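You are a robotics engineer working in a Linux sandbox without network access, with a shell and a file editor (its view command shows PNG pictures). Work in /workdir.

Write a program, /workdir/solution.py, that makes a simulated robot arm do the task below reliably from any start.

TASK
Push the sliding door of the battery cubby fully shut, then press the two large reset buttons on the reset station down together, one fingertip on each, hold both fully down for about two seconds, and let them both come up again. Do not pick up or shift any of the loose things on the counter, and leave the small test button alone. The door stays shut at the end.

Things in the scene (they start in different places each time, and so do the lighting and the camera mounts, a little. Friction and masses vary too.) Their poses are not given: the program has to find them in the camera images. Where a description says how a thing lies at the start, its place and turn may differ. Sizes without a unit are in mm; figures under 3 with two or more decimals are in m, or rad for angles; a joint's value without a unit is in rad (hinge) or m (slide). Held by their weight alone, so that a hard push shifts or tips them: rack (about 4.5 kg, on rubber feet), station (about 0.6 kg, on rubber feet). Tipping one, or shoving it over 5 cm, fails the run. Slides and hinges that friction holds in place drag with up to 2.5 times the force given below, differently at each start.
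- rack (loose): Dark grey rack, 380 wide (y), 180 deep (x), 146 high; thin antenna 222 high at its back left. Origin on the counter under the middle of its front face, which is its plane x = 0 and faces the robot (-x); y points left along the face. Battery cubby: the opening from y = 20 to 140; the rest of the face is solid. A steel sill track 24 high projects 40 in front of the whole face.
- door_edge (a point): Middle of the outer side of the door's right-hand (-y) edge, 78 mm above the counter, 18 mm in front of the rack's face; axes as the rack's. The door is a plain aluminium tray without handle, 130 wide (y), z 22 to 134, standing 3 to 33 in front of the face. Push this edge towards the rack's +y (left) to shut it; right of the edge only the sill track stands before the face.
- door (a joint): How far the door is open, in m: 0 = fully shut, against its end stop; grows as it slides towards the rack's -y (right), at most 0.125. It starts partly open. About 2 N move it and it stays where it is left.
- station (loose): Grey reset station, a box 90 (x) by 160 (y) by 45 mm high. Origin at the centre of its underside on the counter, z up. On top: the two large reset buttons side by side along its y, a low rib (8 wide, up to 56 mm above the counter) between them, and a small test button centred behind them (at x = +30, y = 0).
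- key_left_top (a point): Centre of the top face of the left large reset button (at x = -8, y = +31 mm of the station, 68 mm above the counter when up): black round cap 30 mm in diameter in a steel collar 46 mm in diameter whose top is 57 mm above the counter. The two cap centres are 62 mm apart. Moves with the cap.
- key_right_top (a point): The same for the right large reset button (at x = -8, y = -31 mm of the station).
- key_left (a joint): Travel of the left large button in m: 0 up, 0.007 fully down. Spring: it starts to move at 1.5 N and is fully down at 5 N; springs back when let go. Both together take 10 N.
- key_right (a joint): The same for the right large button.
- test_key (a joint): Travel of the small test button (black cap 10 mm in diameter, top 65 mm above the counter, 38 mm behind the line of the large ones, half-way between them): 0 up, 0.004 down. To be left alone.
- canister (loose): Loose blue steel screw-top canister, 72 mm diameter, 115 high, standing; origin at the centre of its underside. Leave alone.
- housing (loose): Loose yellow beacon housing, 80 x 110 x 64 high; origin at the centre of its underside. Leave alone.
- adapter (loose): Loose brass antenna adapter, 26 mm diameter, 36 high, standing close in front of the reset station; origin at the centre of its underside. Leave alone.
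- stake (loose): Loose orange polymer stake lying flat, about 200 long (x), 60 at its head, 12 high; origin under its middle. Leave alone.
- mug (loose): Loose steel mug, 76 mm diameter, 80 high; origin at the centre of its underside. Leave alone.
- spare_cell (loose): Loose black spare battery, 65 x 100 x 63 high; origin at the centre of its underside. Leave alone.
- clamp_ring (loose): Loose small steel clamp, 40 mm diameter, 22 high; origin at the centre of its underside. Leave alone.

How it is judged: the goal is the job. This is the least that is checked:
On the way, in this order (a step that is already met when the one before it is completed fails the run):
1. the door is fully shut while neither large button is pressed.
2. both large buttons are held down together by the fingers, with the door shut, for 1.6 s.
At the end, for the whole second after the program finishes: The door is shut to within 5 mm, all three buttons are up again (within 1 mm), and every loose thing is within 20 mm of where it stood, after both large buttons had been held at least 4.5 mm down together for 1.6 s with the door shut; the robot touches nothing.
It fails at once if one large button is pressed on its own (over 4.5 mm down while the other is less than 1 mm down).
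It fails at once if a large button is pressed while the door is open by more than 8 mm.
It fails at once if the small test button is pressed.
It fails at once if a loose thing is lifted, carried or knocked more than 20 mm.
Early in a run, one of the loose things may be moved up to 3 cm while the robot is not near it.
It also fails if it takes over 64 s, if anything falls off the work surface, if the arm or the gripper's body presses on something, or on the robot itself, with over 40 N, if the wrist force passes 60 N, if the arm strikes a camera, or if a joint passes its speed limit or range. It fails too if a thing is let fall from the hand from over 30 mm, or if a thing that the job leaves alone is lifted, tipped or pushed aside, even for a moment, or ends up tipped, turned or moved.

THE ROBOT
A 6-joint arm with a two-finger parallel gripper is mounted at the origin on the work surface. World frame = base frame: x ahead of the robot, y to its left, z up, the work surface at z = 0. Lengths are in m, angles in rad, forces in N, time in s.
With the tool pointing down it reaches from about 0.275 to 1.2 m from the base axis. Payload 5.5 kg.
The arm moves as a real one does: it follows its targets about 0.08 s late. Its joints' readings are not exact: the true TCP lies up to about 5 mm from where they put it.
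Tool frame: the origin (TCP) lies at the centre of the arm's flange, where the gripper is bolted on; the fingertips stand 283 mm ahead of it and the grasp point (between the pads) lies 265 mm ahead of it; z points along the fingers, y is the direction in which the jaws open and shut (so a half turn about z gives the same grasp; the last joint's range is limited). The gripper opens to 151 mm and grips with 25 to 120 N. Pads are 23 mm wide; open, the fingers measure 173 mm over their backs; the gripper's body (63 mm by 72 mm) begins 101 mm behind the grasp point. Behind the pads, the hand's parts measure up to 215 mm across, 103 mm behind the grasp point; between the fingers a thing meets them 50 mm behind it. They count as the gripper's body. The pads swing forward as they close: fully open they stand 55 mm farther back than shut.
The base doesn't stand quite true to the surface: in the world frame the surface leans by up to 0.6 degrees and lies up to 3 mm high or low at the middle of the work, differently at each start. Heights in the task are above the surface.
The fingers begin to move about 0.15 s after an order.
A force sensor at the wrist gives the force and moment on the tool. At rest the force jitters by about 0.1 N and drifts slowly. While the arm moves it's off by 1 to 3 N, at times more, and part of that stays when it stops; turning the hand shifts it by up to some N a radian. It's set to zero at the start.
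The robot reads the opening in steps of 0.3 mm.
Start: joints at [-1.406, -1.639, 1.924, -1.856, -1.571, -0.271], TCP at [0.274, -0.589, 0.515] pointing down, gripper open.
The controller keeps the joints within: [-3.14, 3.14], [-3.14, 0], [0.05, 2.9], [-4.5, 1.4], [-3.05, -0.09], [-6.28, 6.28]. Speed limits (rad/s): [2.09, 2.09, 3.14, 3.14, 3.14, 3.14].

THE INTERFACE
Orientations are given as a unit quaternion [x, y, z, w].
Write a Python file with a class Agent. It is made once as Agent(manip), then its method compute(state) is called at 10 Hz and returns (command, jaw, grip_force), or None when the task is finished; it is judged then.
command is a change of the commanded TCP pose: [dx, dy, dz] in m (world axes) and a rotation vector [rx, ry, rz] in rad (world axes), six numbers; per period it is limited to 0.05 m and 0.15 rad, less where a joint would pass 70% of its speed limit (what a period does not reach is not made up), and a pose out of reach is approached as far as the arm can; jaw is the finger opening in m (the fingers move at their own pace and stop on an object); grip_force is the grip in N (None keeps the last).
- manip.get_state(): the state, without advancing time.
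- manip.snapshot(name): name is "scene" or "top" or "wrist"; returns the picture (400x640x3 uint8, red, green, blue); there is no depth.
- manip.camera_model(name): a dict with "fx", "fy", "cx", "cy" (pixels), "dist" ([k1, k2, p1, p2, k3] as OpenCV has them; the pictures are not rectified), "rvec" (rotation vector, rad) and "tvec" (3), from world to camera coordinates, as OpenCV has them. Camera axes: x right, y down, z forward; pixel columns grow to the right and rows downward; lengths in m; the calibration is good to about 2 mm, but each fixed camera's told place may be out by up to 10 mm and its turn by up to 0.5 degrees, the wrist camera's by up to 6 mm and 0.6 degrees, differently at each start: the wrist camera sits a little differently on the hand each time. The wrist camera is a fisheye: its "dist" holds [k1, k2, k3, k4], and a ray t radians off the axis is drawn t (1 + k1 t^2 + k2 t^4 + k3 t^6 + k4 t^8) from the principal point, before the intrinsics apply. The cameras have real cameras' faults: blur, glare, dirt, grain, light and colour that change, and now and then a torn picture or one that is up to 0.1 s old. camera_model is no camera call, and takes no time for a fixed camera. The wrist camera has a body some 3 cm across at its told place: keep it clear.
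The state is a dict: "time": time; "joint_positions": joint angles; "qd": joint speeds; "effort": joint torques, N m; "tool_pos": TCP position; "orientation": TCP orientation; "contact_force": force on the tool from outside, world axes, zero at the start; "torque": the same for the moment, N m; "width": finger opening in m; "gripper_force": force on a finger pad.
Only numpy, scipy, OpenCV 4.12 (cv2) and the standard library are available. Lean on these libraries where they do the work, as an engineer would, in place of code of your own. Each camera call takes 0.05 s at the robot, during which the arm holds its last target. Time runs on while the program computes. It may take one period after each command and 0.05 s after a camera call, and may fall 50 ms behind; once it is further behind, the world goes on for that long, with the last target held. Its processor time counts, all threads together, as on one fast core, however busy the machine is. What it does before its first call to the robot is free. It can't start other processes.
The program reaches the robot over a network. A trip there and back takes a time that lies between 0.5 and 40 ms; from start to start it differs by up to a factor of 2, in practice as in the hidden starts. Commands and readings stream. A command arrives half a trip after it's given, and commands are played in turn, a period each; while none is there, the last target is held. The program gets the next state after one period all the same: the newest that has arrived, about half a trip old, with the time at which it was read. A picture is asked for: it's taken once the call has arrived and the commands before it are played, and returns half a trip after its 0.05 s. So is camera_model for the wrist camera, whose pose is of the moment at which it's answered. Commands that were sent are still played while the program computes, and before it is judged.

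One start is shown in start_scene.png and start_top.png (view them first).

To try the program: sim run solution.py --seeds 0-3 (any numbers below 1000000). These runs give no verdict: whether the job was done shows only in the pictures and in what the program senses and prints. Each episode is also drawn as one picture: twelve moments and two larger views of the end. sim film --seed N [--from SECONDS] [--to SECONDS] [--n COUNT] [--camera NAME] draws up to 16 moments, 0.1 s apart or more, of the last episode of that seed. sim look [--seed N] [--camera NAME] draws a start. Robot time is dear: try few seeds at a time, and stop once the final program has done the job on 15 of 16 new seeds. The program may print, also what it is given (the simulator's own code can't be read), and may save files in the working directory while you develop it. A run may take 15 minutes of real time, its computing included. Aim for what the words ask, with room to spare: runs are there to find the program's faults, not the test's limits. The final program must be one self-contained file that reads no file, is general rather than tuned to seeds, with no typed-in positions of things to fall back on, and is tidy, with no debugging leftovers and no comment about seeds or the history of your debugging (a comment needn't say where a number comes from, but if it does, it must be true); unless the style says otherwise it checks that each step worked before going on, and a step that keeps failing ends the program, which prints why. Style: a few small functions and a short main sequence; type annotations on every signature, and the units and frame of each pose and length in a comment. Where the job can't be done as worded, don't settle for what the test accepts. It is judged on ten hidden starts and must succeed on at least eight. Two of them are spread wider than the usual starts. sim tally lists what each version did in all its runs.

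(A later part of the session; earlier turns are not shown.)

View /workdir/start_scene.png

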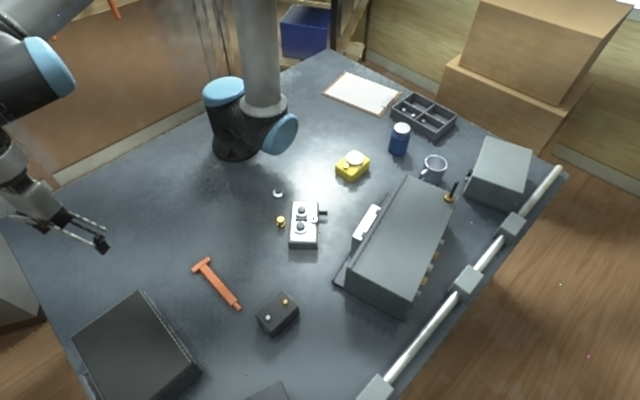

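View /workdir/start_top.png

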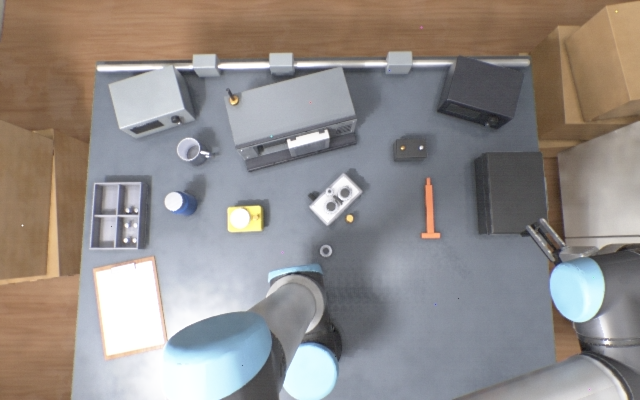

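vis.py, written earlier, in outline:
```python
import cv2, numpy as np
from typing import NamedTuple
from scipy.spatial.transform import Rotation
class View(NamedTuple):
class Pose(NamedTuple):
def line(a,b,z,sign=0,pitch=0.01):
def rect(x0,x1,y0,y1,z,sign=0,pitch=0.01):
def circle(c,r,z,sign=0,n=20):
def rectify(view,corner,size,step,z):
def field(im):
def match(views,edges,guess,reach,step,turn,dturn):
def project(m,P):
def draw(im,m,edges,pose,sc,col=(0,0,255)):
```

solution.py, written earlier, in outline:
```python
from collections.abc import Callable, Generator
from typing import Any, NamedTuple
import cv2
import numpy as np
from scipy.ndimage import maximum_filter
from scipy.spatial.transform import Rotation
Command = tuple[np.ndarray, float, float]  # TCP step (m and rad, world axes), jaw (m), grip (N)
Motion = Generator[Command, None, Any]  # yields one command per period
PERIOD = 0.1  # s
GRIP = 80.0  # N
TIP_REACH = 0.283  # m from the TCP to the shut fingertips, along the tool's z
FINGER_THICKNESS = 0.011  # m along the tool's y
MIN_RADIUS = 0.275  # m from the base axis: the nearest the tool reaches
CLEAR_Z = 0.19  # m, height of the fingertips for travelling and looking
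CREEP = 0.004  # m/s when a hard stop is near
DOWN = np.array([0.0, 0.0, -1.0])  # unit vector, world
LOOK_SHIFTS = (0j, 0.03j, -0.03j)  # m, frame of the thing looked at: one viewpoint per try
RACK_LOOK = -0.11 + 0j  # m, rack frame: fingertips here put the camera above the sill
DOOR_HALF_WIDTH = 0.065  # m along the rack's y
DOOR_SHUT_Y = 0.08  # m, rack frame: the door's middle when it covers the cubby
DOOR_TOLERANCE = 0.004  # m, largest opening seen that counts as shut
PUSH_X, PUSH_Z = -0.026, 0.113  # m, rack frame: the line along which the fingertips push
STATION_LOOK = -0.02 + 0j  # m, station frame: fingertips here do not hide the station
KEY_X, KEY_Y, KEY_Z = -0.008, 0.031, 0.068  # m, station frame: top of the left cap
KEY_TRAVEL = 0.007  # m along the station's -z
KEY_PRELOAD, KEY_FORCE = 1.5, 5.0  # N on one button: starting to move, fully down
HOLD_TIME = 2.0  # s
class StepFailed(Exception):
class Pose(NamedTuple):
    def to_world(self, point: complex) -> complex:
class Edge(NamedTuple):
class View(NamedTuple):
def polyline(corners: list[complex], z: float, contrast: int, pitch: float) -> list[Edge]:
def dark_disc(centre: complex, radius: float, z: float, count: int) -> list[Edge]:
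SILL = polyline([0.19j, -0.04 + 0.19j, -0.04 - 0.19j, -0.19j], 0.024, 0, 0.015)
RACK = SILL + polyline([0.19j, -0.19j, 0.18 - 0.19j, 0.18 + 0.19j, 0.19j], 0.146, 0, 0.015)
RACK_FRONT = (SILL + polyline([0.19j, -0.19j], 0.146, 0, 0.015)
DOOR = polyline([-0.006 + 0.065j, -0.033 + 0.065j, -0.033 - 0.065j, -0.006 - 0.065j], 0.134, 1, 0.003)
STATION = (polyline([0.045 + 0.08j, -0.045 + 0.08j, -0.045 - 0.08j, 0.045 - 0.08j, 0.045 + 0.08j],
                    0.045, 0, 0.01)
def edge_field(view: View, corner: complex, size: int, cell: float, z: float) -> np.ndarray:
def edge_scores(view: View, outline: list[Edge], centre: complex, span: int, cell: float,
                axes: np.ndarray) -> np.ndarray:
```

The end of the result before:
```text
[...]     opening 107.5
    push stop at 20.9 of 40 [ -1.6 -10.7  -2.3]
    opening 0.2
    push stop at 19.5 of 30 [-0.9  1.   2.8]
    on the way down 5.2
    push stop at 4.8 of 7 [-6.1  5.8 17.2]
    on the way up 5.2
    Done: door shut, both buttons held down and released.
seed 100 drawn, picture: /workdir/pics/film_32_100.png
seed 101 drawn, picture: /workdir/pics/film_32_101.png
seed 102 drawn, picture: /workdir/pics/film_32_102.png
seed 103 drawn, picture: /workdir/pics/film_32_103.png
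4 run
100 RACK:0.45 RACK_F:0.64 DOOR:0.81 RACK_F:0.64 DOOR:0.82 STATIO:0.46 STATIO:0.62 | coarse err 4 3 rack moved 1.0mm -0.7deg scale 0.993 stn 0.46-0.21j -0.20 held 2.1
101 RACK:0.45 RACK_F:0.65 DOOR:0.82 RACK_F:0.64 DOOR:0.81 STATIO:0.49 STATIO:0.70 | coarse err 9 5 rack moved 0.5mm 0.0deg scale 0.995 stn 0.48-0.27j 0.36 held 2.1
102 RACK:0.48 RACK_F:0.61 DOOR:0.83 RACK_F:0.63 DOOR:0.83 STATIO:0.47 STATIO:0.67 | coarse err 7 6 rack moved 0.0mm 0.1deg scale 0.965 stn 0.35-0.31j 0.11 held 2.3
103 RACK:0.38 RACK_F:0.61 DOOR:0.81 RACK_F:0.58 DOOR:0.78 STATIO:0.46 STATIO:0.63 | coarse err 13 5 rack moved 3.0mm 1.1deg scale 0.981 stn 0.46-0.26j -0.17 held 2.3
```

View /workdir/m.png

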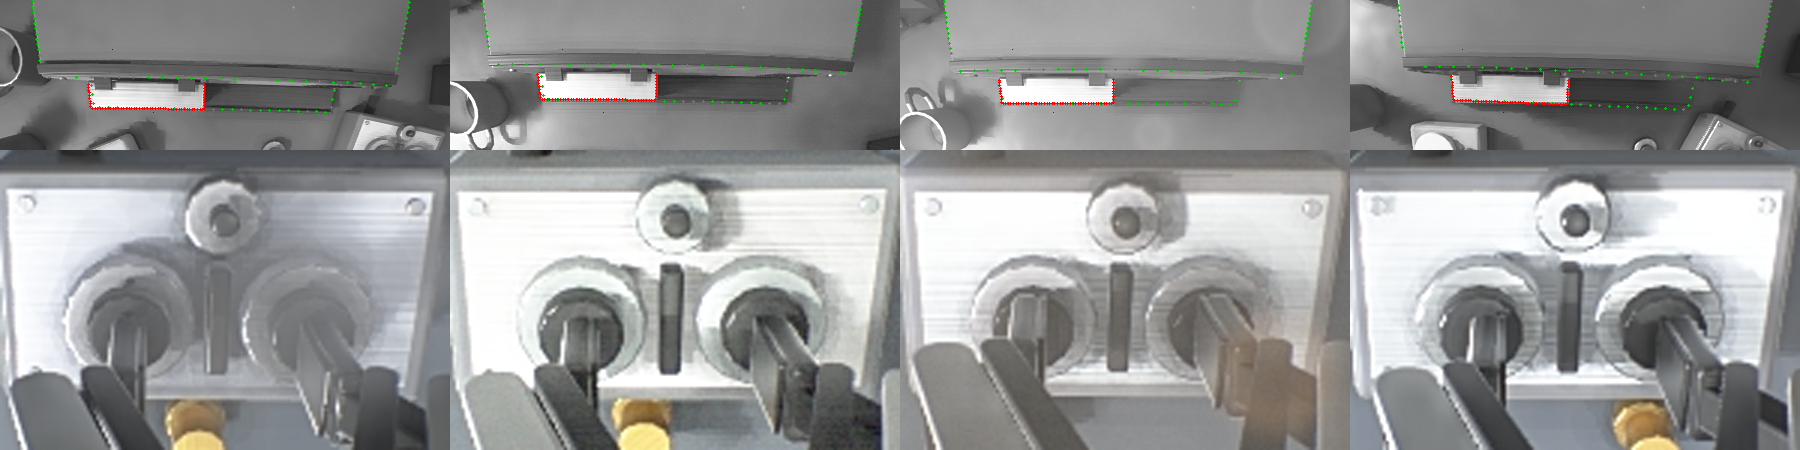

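```bash
cd /workdir; cat > t8.py <<'E'
import pickle,cv2,numpy as np
from solution import *
from vis import project
V=lambda L,i:View(L['views'][i][2].astype('f4'),L['views'][i][3])
for s in (0,1,8,9,10,11,12,13,100,101,102,103):
    L=pickle.load(open(f'data/run_{s}.pkl','rb')); g=Pose(*L['match'][0][2])
    D=[find_door(V(L,i),g)[0] for i in (2,3)]
    E=[match([V(L,i)],DOOR,d,.004,.0005,.05)[0] for i,d in zip((2,3),D)]
    tr=np.angle((E[1].origin-E[0].origin)/1j)
    print(s,np.degrees([np.angle(p.axis)-tr for p in D+E]).round(1))
E
python3 t8.py
```

```text
0 [-0.1  0.2 -0.1  0.2]
1 [0.1 0.1 0.9 0.1]
8 [ 0.1  0.2  0.1 -0.2]
9 [ 0.4  0.1  0.  -0.7]
10 [-0.8 -0.2  0.  -0.2]
11 [0.5 0.9 0.9 0.9]
12 [-0.2 -0.1 -0.2  0.3]
13 [-0.8  0.3  0.4 -0.5]
100 [-0.6  0.1  0.2  0.1]
101 [-0.1 -0.1  1.1  0.7]
102 [-0.3 -0.5  0.1 -0.1]
103 [ 0.  -1.1  0.4  0.1]
```

```bash
cd /workdir; sim run solution.py --seeds 104-109 | grep -v printed: | sed 's/(forces smoothed.*limit)//' | tee f1.txt; if [ $(grep -c Done f1.txt) = 6 ]; then sim run solution.py --seeds 110-115 | grep -v printed: | sed 's/(forces smoothed.*limit)//'; fi
```

```text
seed 104: ran (39.44 s, 2.71 s of it while the program computed)
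  peaks : {'wrist_N': 16.22, 'joint_speed': 0.3}
    Done: door shut, both buttons held down and released.
seed 105: ran (40.67 s, 2.73 s of it while the program computed)
  peaks : {'wrist_N': 21.04, 'joint_speed': 0.31}
    Done: door shut, both buttons held down and released.
seed 106: ran (40.66 s, 2.73 s of it while the program computed)
  peaks : {'wrist_N': 21.96, 'joint_speed': 0.26}
    Done: door shut, both buttons held down and released.
seed 107: ran (39.72 s, 2.78 s of it while the program computed)
  peaks : {'wrist_N': 18.41, 'joint_speed': 0.45}
    Done: door shut, both buttons held down and released.
seed 108: ran (38.28 s, 2.75 s of it while the program computed)
  peaks : {'wrist_N': 18.62, 'joint_speed': 0.27}
    Done: door shut, both buttons held down and released.
seed 109: ran (43.1 s, 2.73 s of it while the program computed)
  peaks : {'wrist_N': 16.62, 'joint_speed': 0.33}
    Done: door shut, both buttons held down and released.
seed 104 drawn, picture: /workdir/pics/film_38_104.png
seed 105 drawn, picture: /workdir/pics/film_38_105.png
seed 106 drawn, picture: /workdir/pics/film_38_106.png
seed 107 drawn, picture: /workdir/pics/film_38_107.png
seed 108 drawn, picture: /workdir/pics/film_38_108.png
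seed 109 drawn, picture: /workdir/pics/film_38_109.png
6 run
seed 110: ran (40.26 s, 2.62 s of it while the program computed)
  peaks : {'wrist_N': 22.01, 'joint_speed': 0.3}
    Done: door shut, both buttons held down and released.
seed 111: ran (40.25 s, 2.67 s of it while the program computed)
  peaks : {'wrist_N': 23.83, 'joint_speed': 0.27}
    Done: door shut, both buttons held down and released.
seed 112: ran (41.43 s, 2.59 s of it while the program computed)
  peaks : {'wrist_N': 21.64, 'joint_speed': 0.28}
    Done: door shut, both buttons held down and released.
seed 113: ran (40.21 s, 2.67 s of it while the program computed)
  peaks : {'wrist_N': 22.58, 'joint_speed': 0.26}
    Done: door shut, both buttons held down and released.
seed 114: ran (39.6 s, 2.67 s of it while the program computed)
  peaks : {'wrist_N': 19.21, 'joint_speed': 0.31}
    Done: door shut, both buttons held down and released.
seed 115: ran (38.94 s, 2.88 s of it while the program computed)
  peaks : {'wrist_N': 20.32, 'joint_speed': 0.33}
    Done: door shut, both buttons held down and released.
seed 110 drawn, picture: /workdir/pics/film_44_110.png
seed 111 drawn, picture: /workdir/pics/film_44_111.png
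seed 112 drawn, picture: /workdir/pics/film_44_112.png
seed 113 drawn, picture: /workdir/pics/film_44_113.png
seed 114 drawn, picture: /workdir/pics/film_44_114.png
seed 115 drawn, picture: /workdir/pics/film_44_115.png
6 run
```

```bash
cd /workdir; python3 -c "
import cv2,glob,numpy as np
o=[];e=[]
for s in range(100,116):
    f=cv2.imread(glob.glob(f'pics/film_*_{s}.png')[0])
    a,b=[cv2.cvtColor(x,cv2.COLOR_BGR2GRAY) for x in (f[:225,:300],f[450:675,900:])]
    x=cv2.resize(np.dstack([b,b,a])[50:200,80:240],None,fx=3,fy=3,interpolation=cv2.INTER_CUBIC); cv2.putText(x,str(s),(5,440),0,.7,(0,255,255),2); o.append(x)
    x=cv2.resize(f[740:960,700:1060],None,fx=1.33,fy=1.33); cv2.putText(x,str(s),(5,20),0,.7,(0,255,255),2); e.append(x)
for n,l in (('m',o),('m2',e)): cv2.imwrite(n+'.png',np.vstack([np.hstack(l[i:i+4]) for i in range(0,16,4)]))"; sim tally
```

View /workdir/m.png

View /workdir/m2.png

```text
version 1, probe0.py: 1 runs, on seeds 0; peak wrist force 0 N, highest fall 0 mm, largest shift of a thing to be left alone 0 mm
version 2, probe1.py: 16 runs, on seeds 0-15; peak wrist force 0 N, highest fall 0 mm, largest shift of a thing to be left alone 0 mm
version 3, probe2.py: 3 runs, on seeds 0-2; peak wrist force 2 N, highest fall 0 mm, largest shift of a thing to be left alone 0 mm
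version 4, dev.py: 2 runs, on seeds 0-1; peak wrist force 23 N, highest fall 0 mm, largest shift of a thing to be left alone 0 mm
version 5, dev.py: 6 runs, on seeds 8-13; peak wrist force 30 N, highest fall 0 mm, largest shift of a thing to be left alone 0 mm
version 6, dev.py: 4 runs, on seeds 100-103; peak wrist force 25 N, highest fall 0 mm, largest shift of a thing to be left alone 0 mm
version 7, solution.py as it stands: 12 runs, on seeds 104-115; peak wrist force 24 N, highest fall 0 mm, largest shift of a thing to be left alone 0 mm
```

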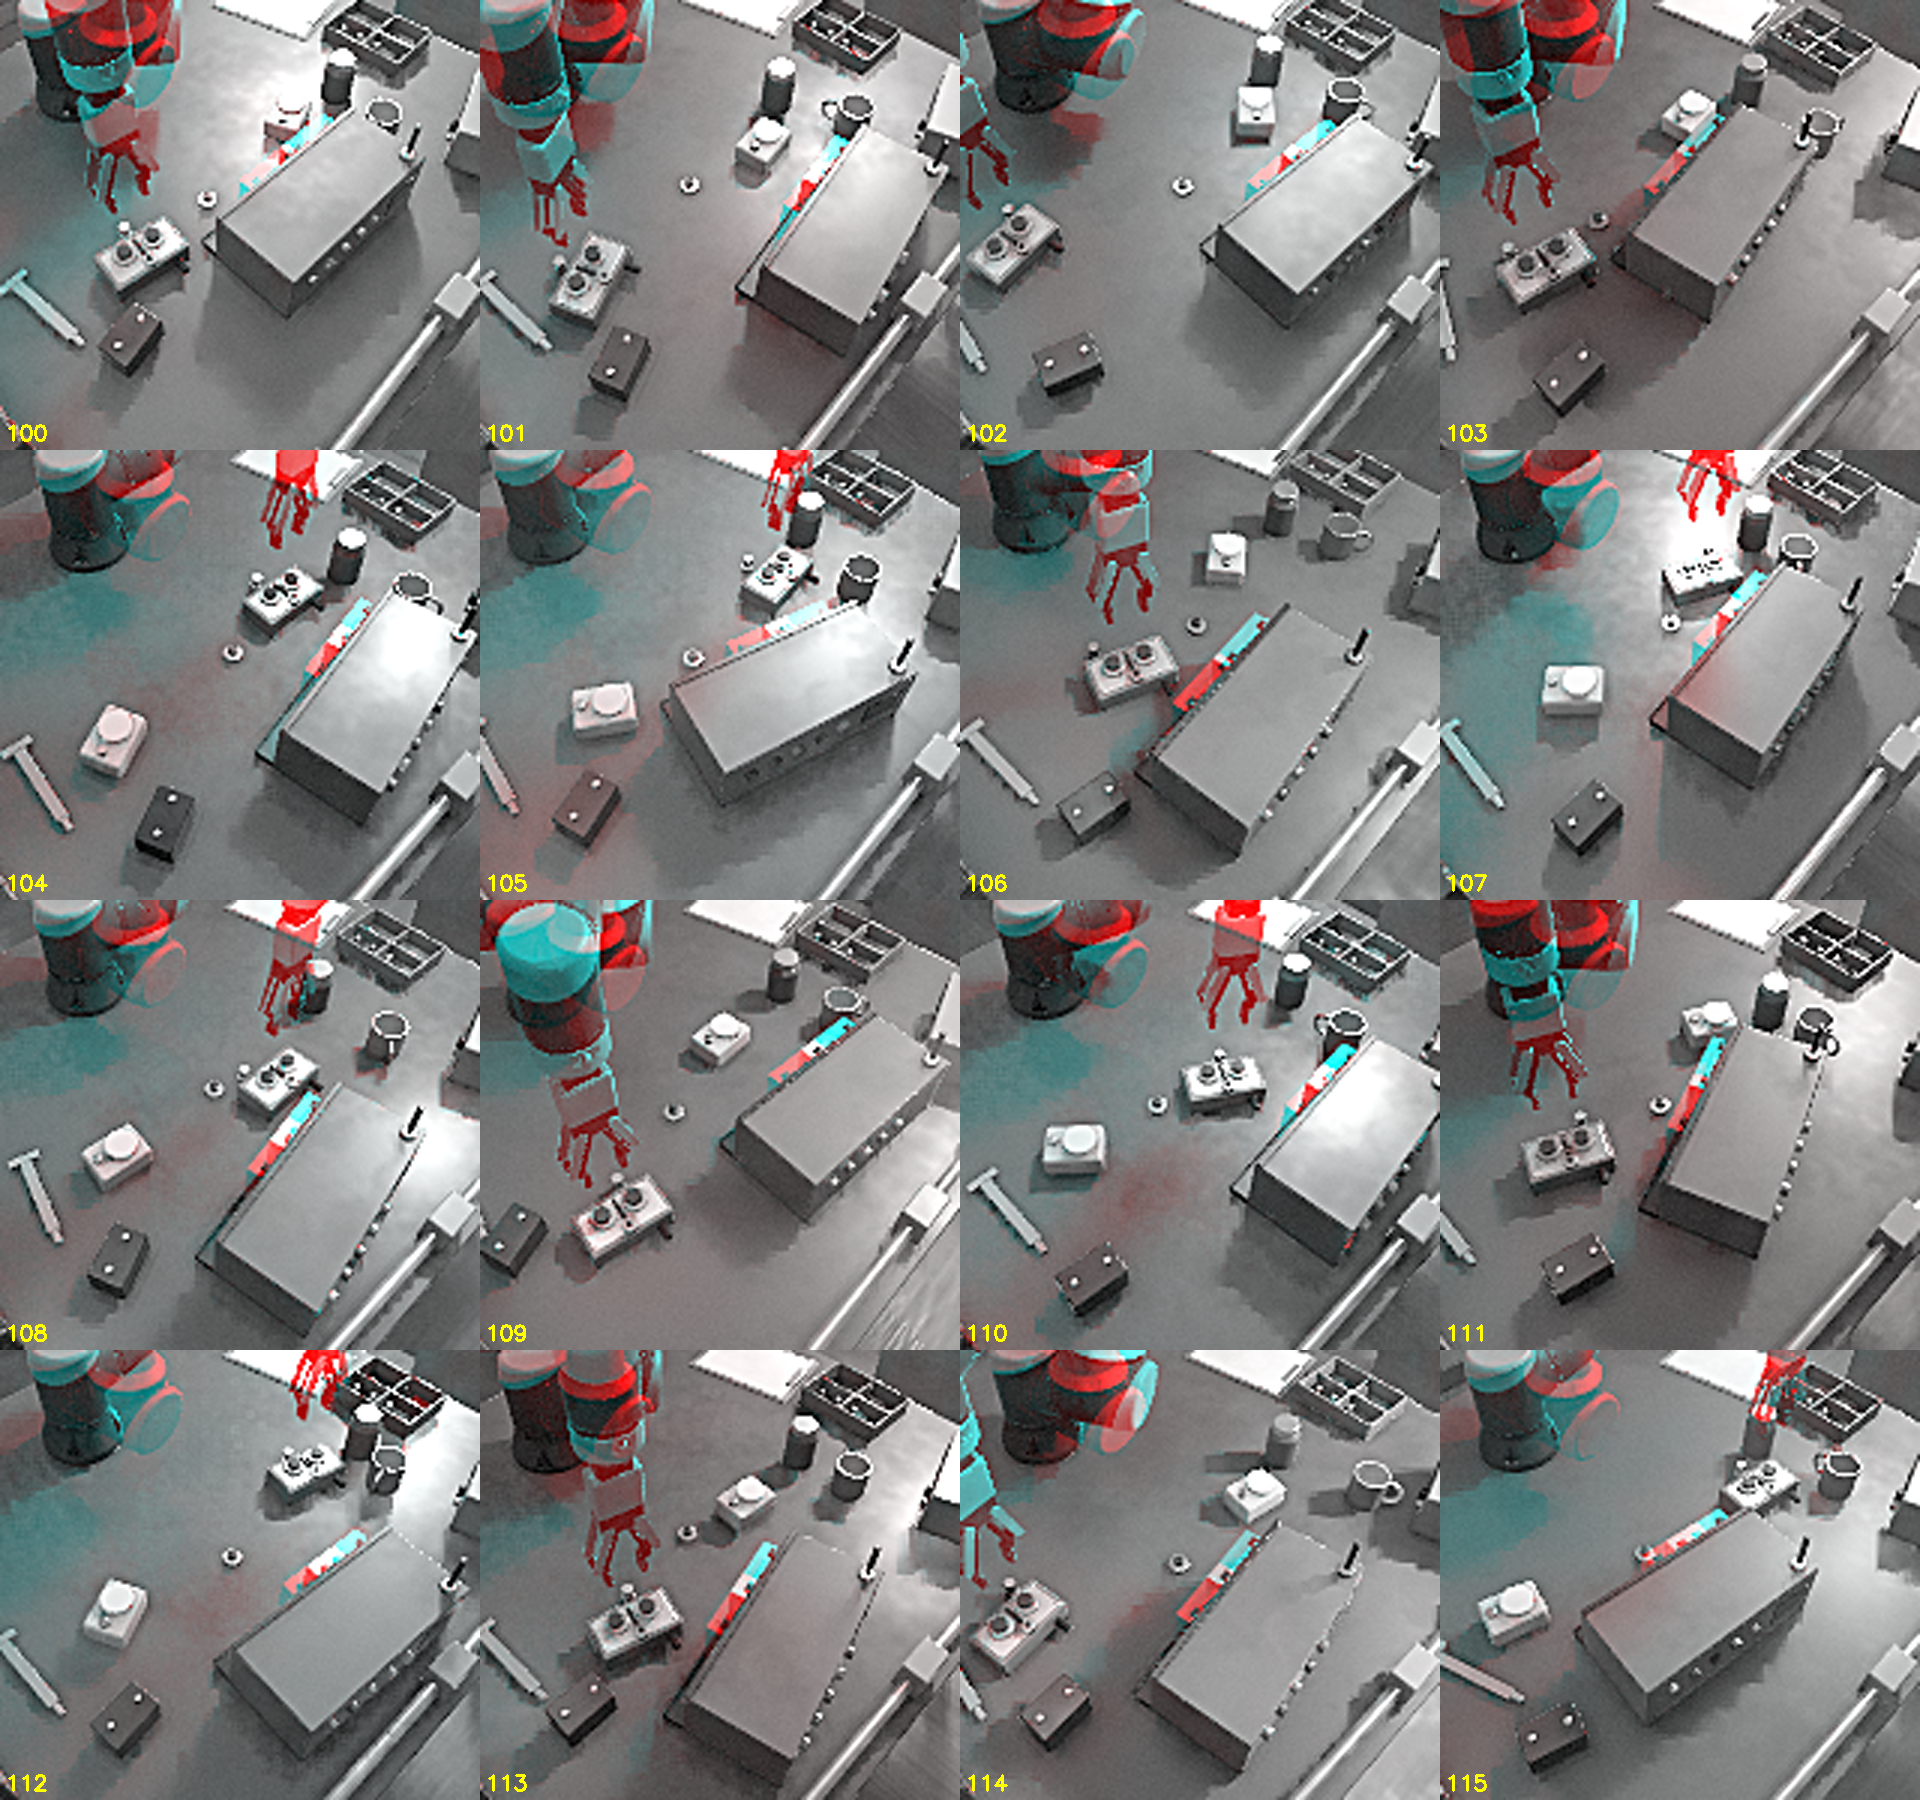

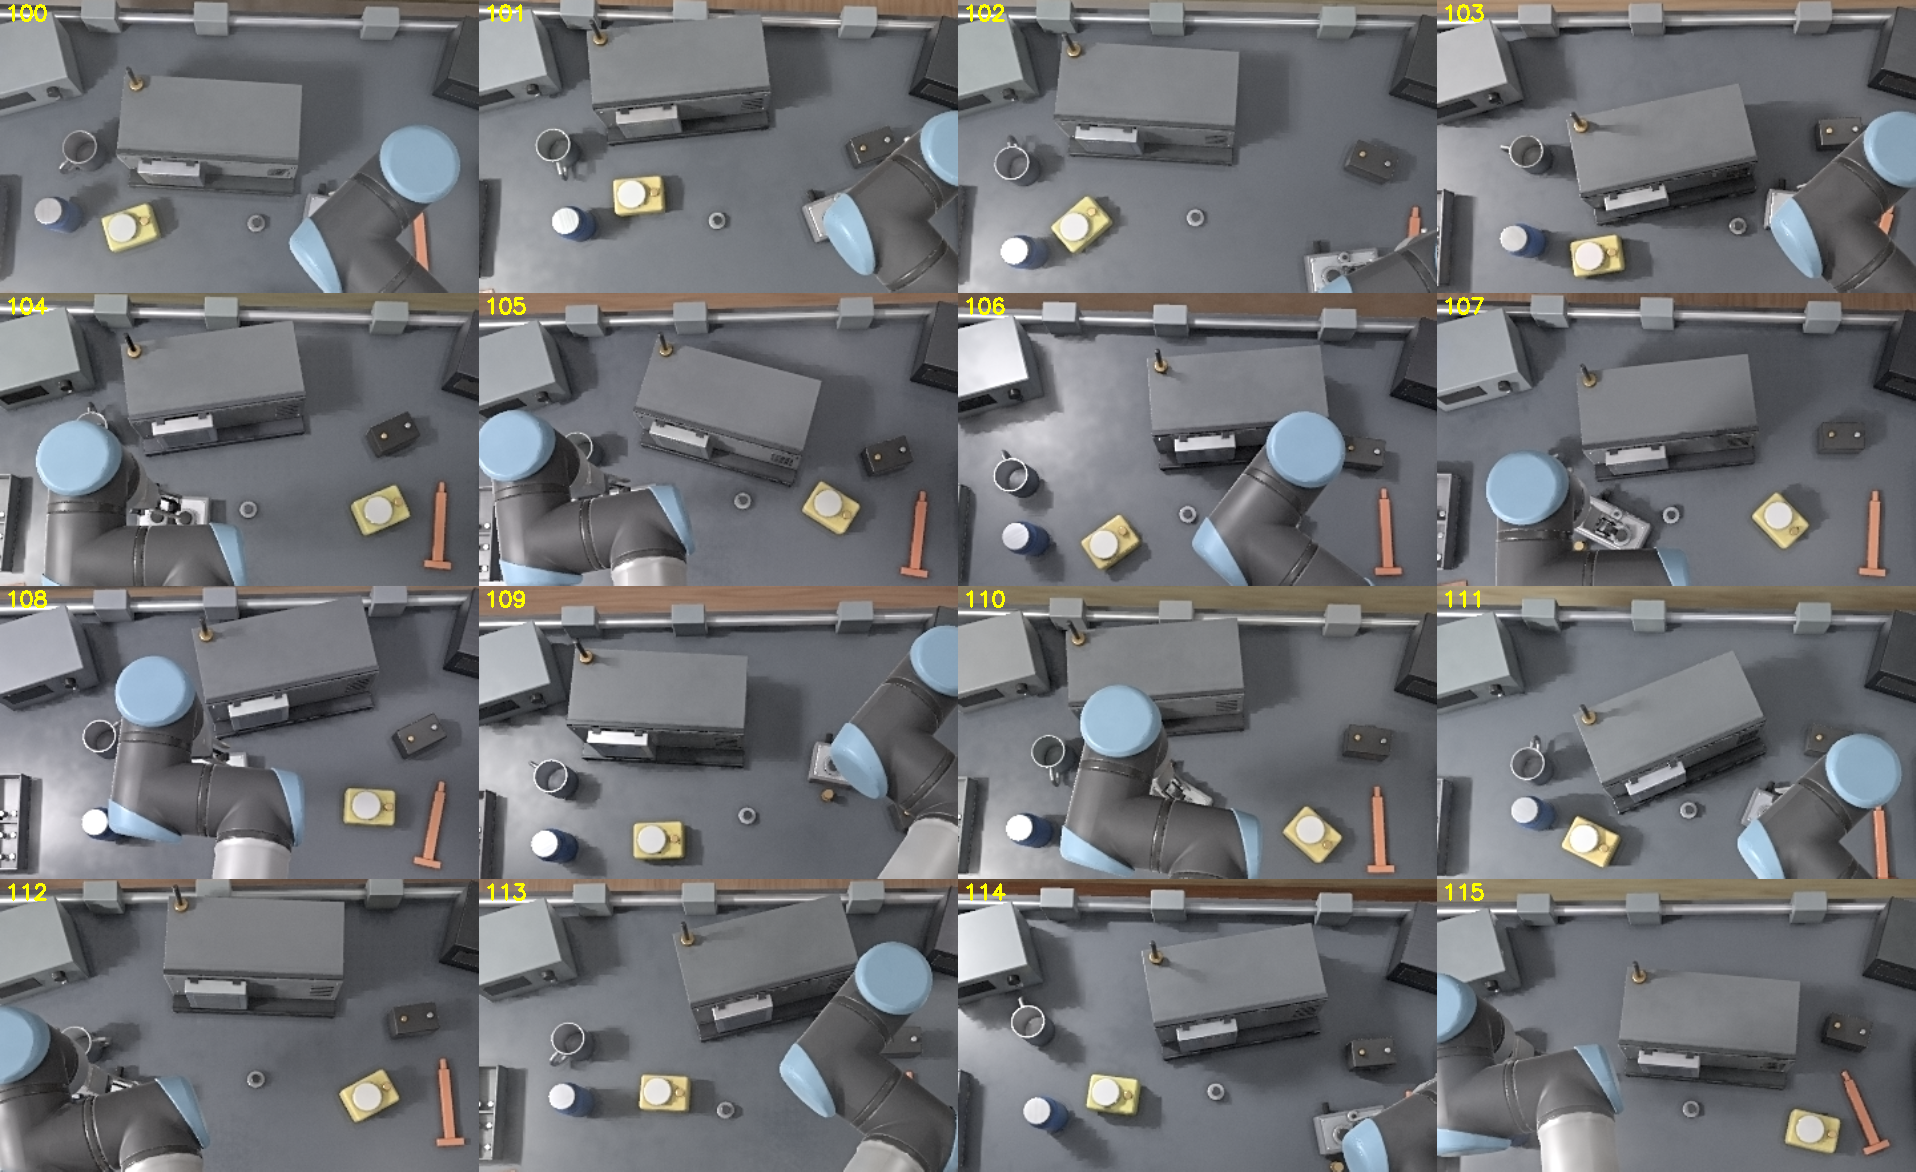

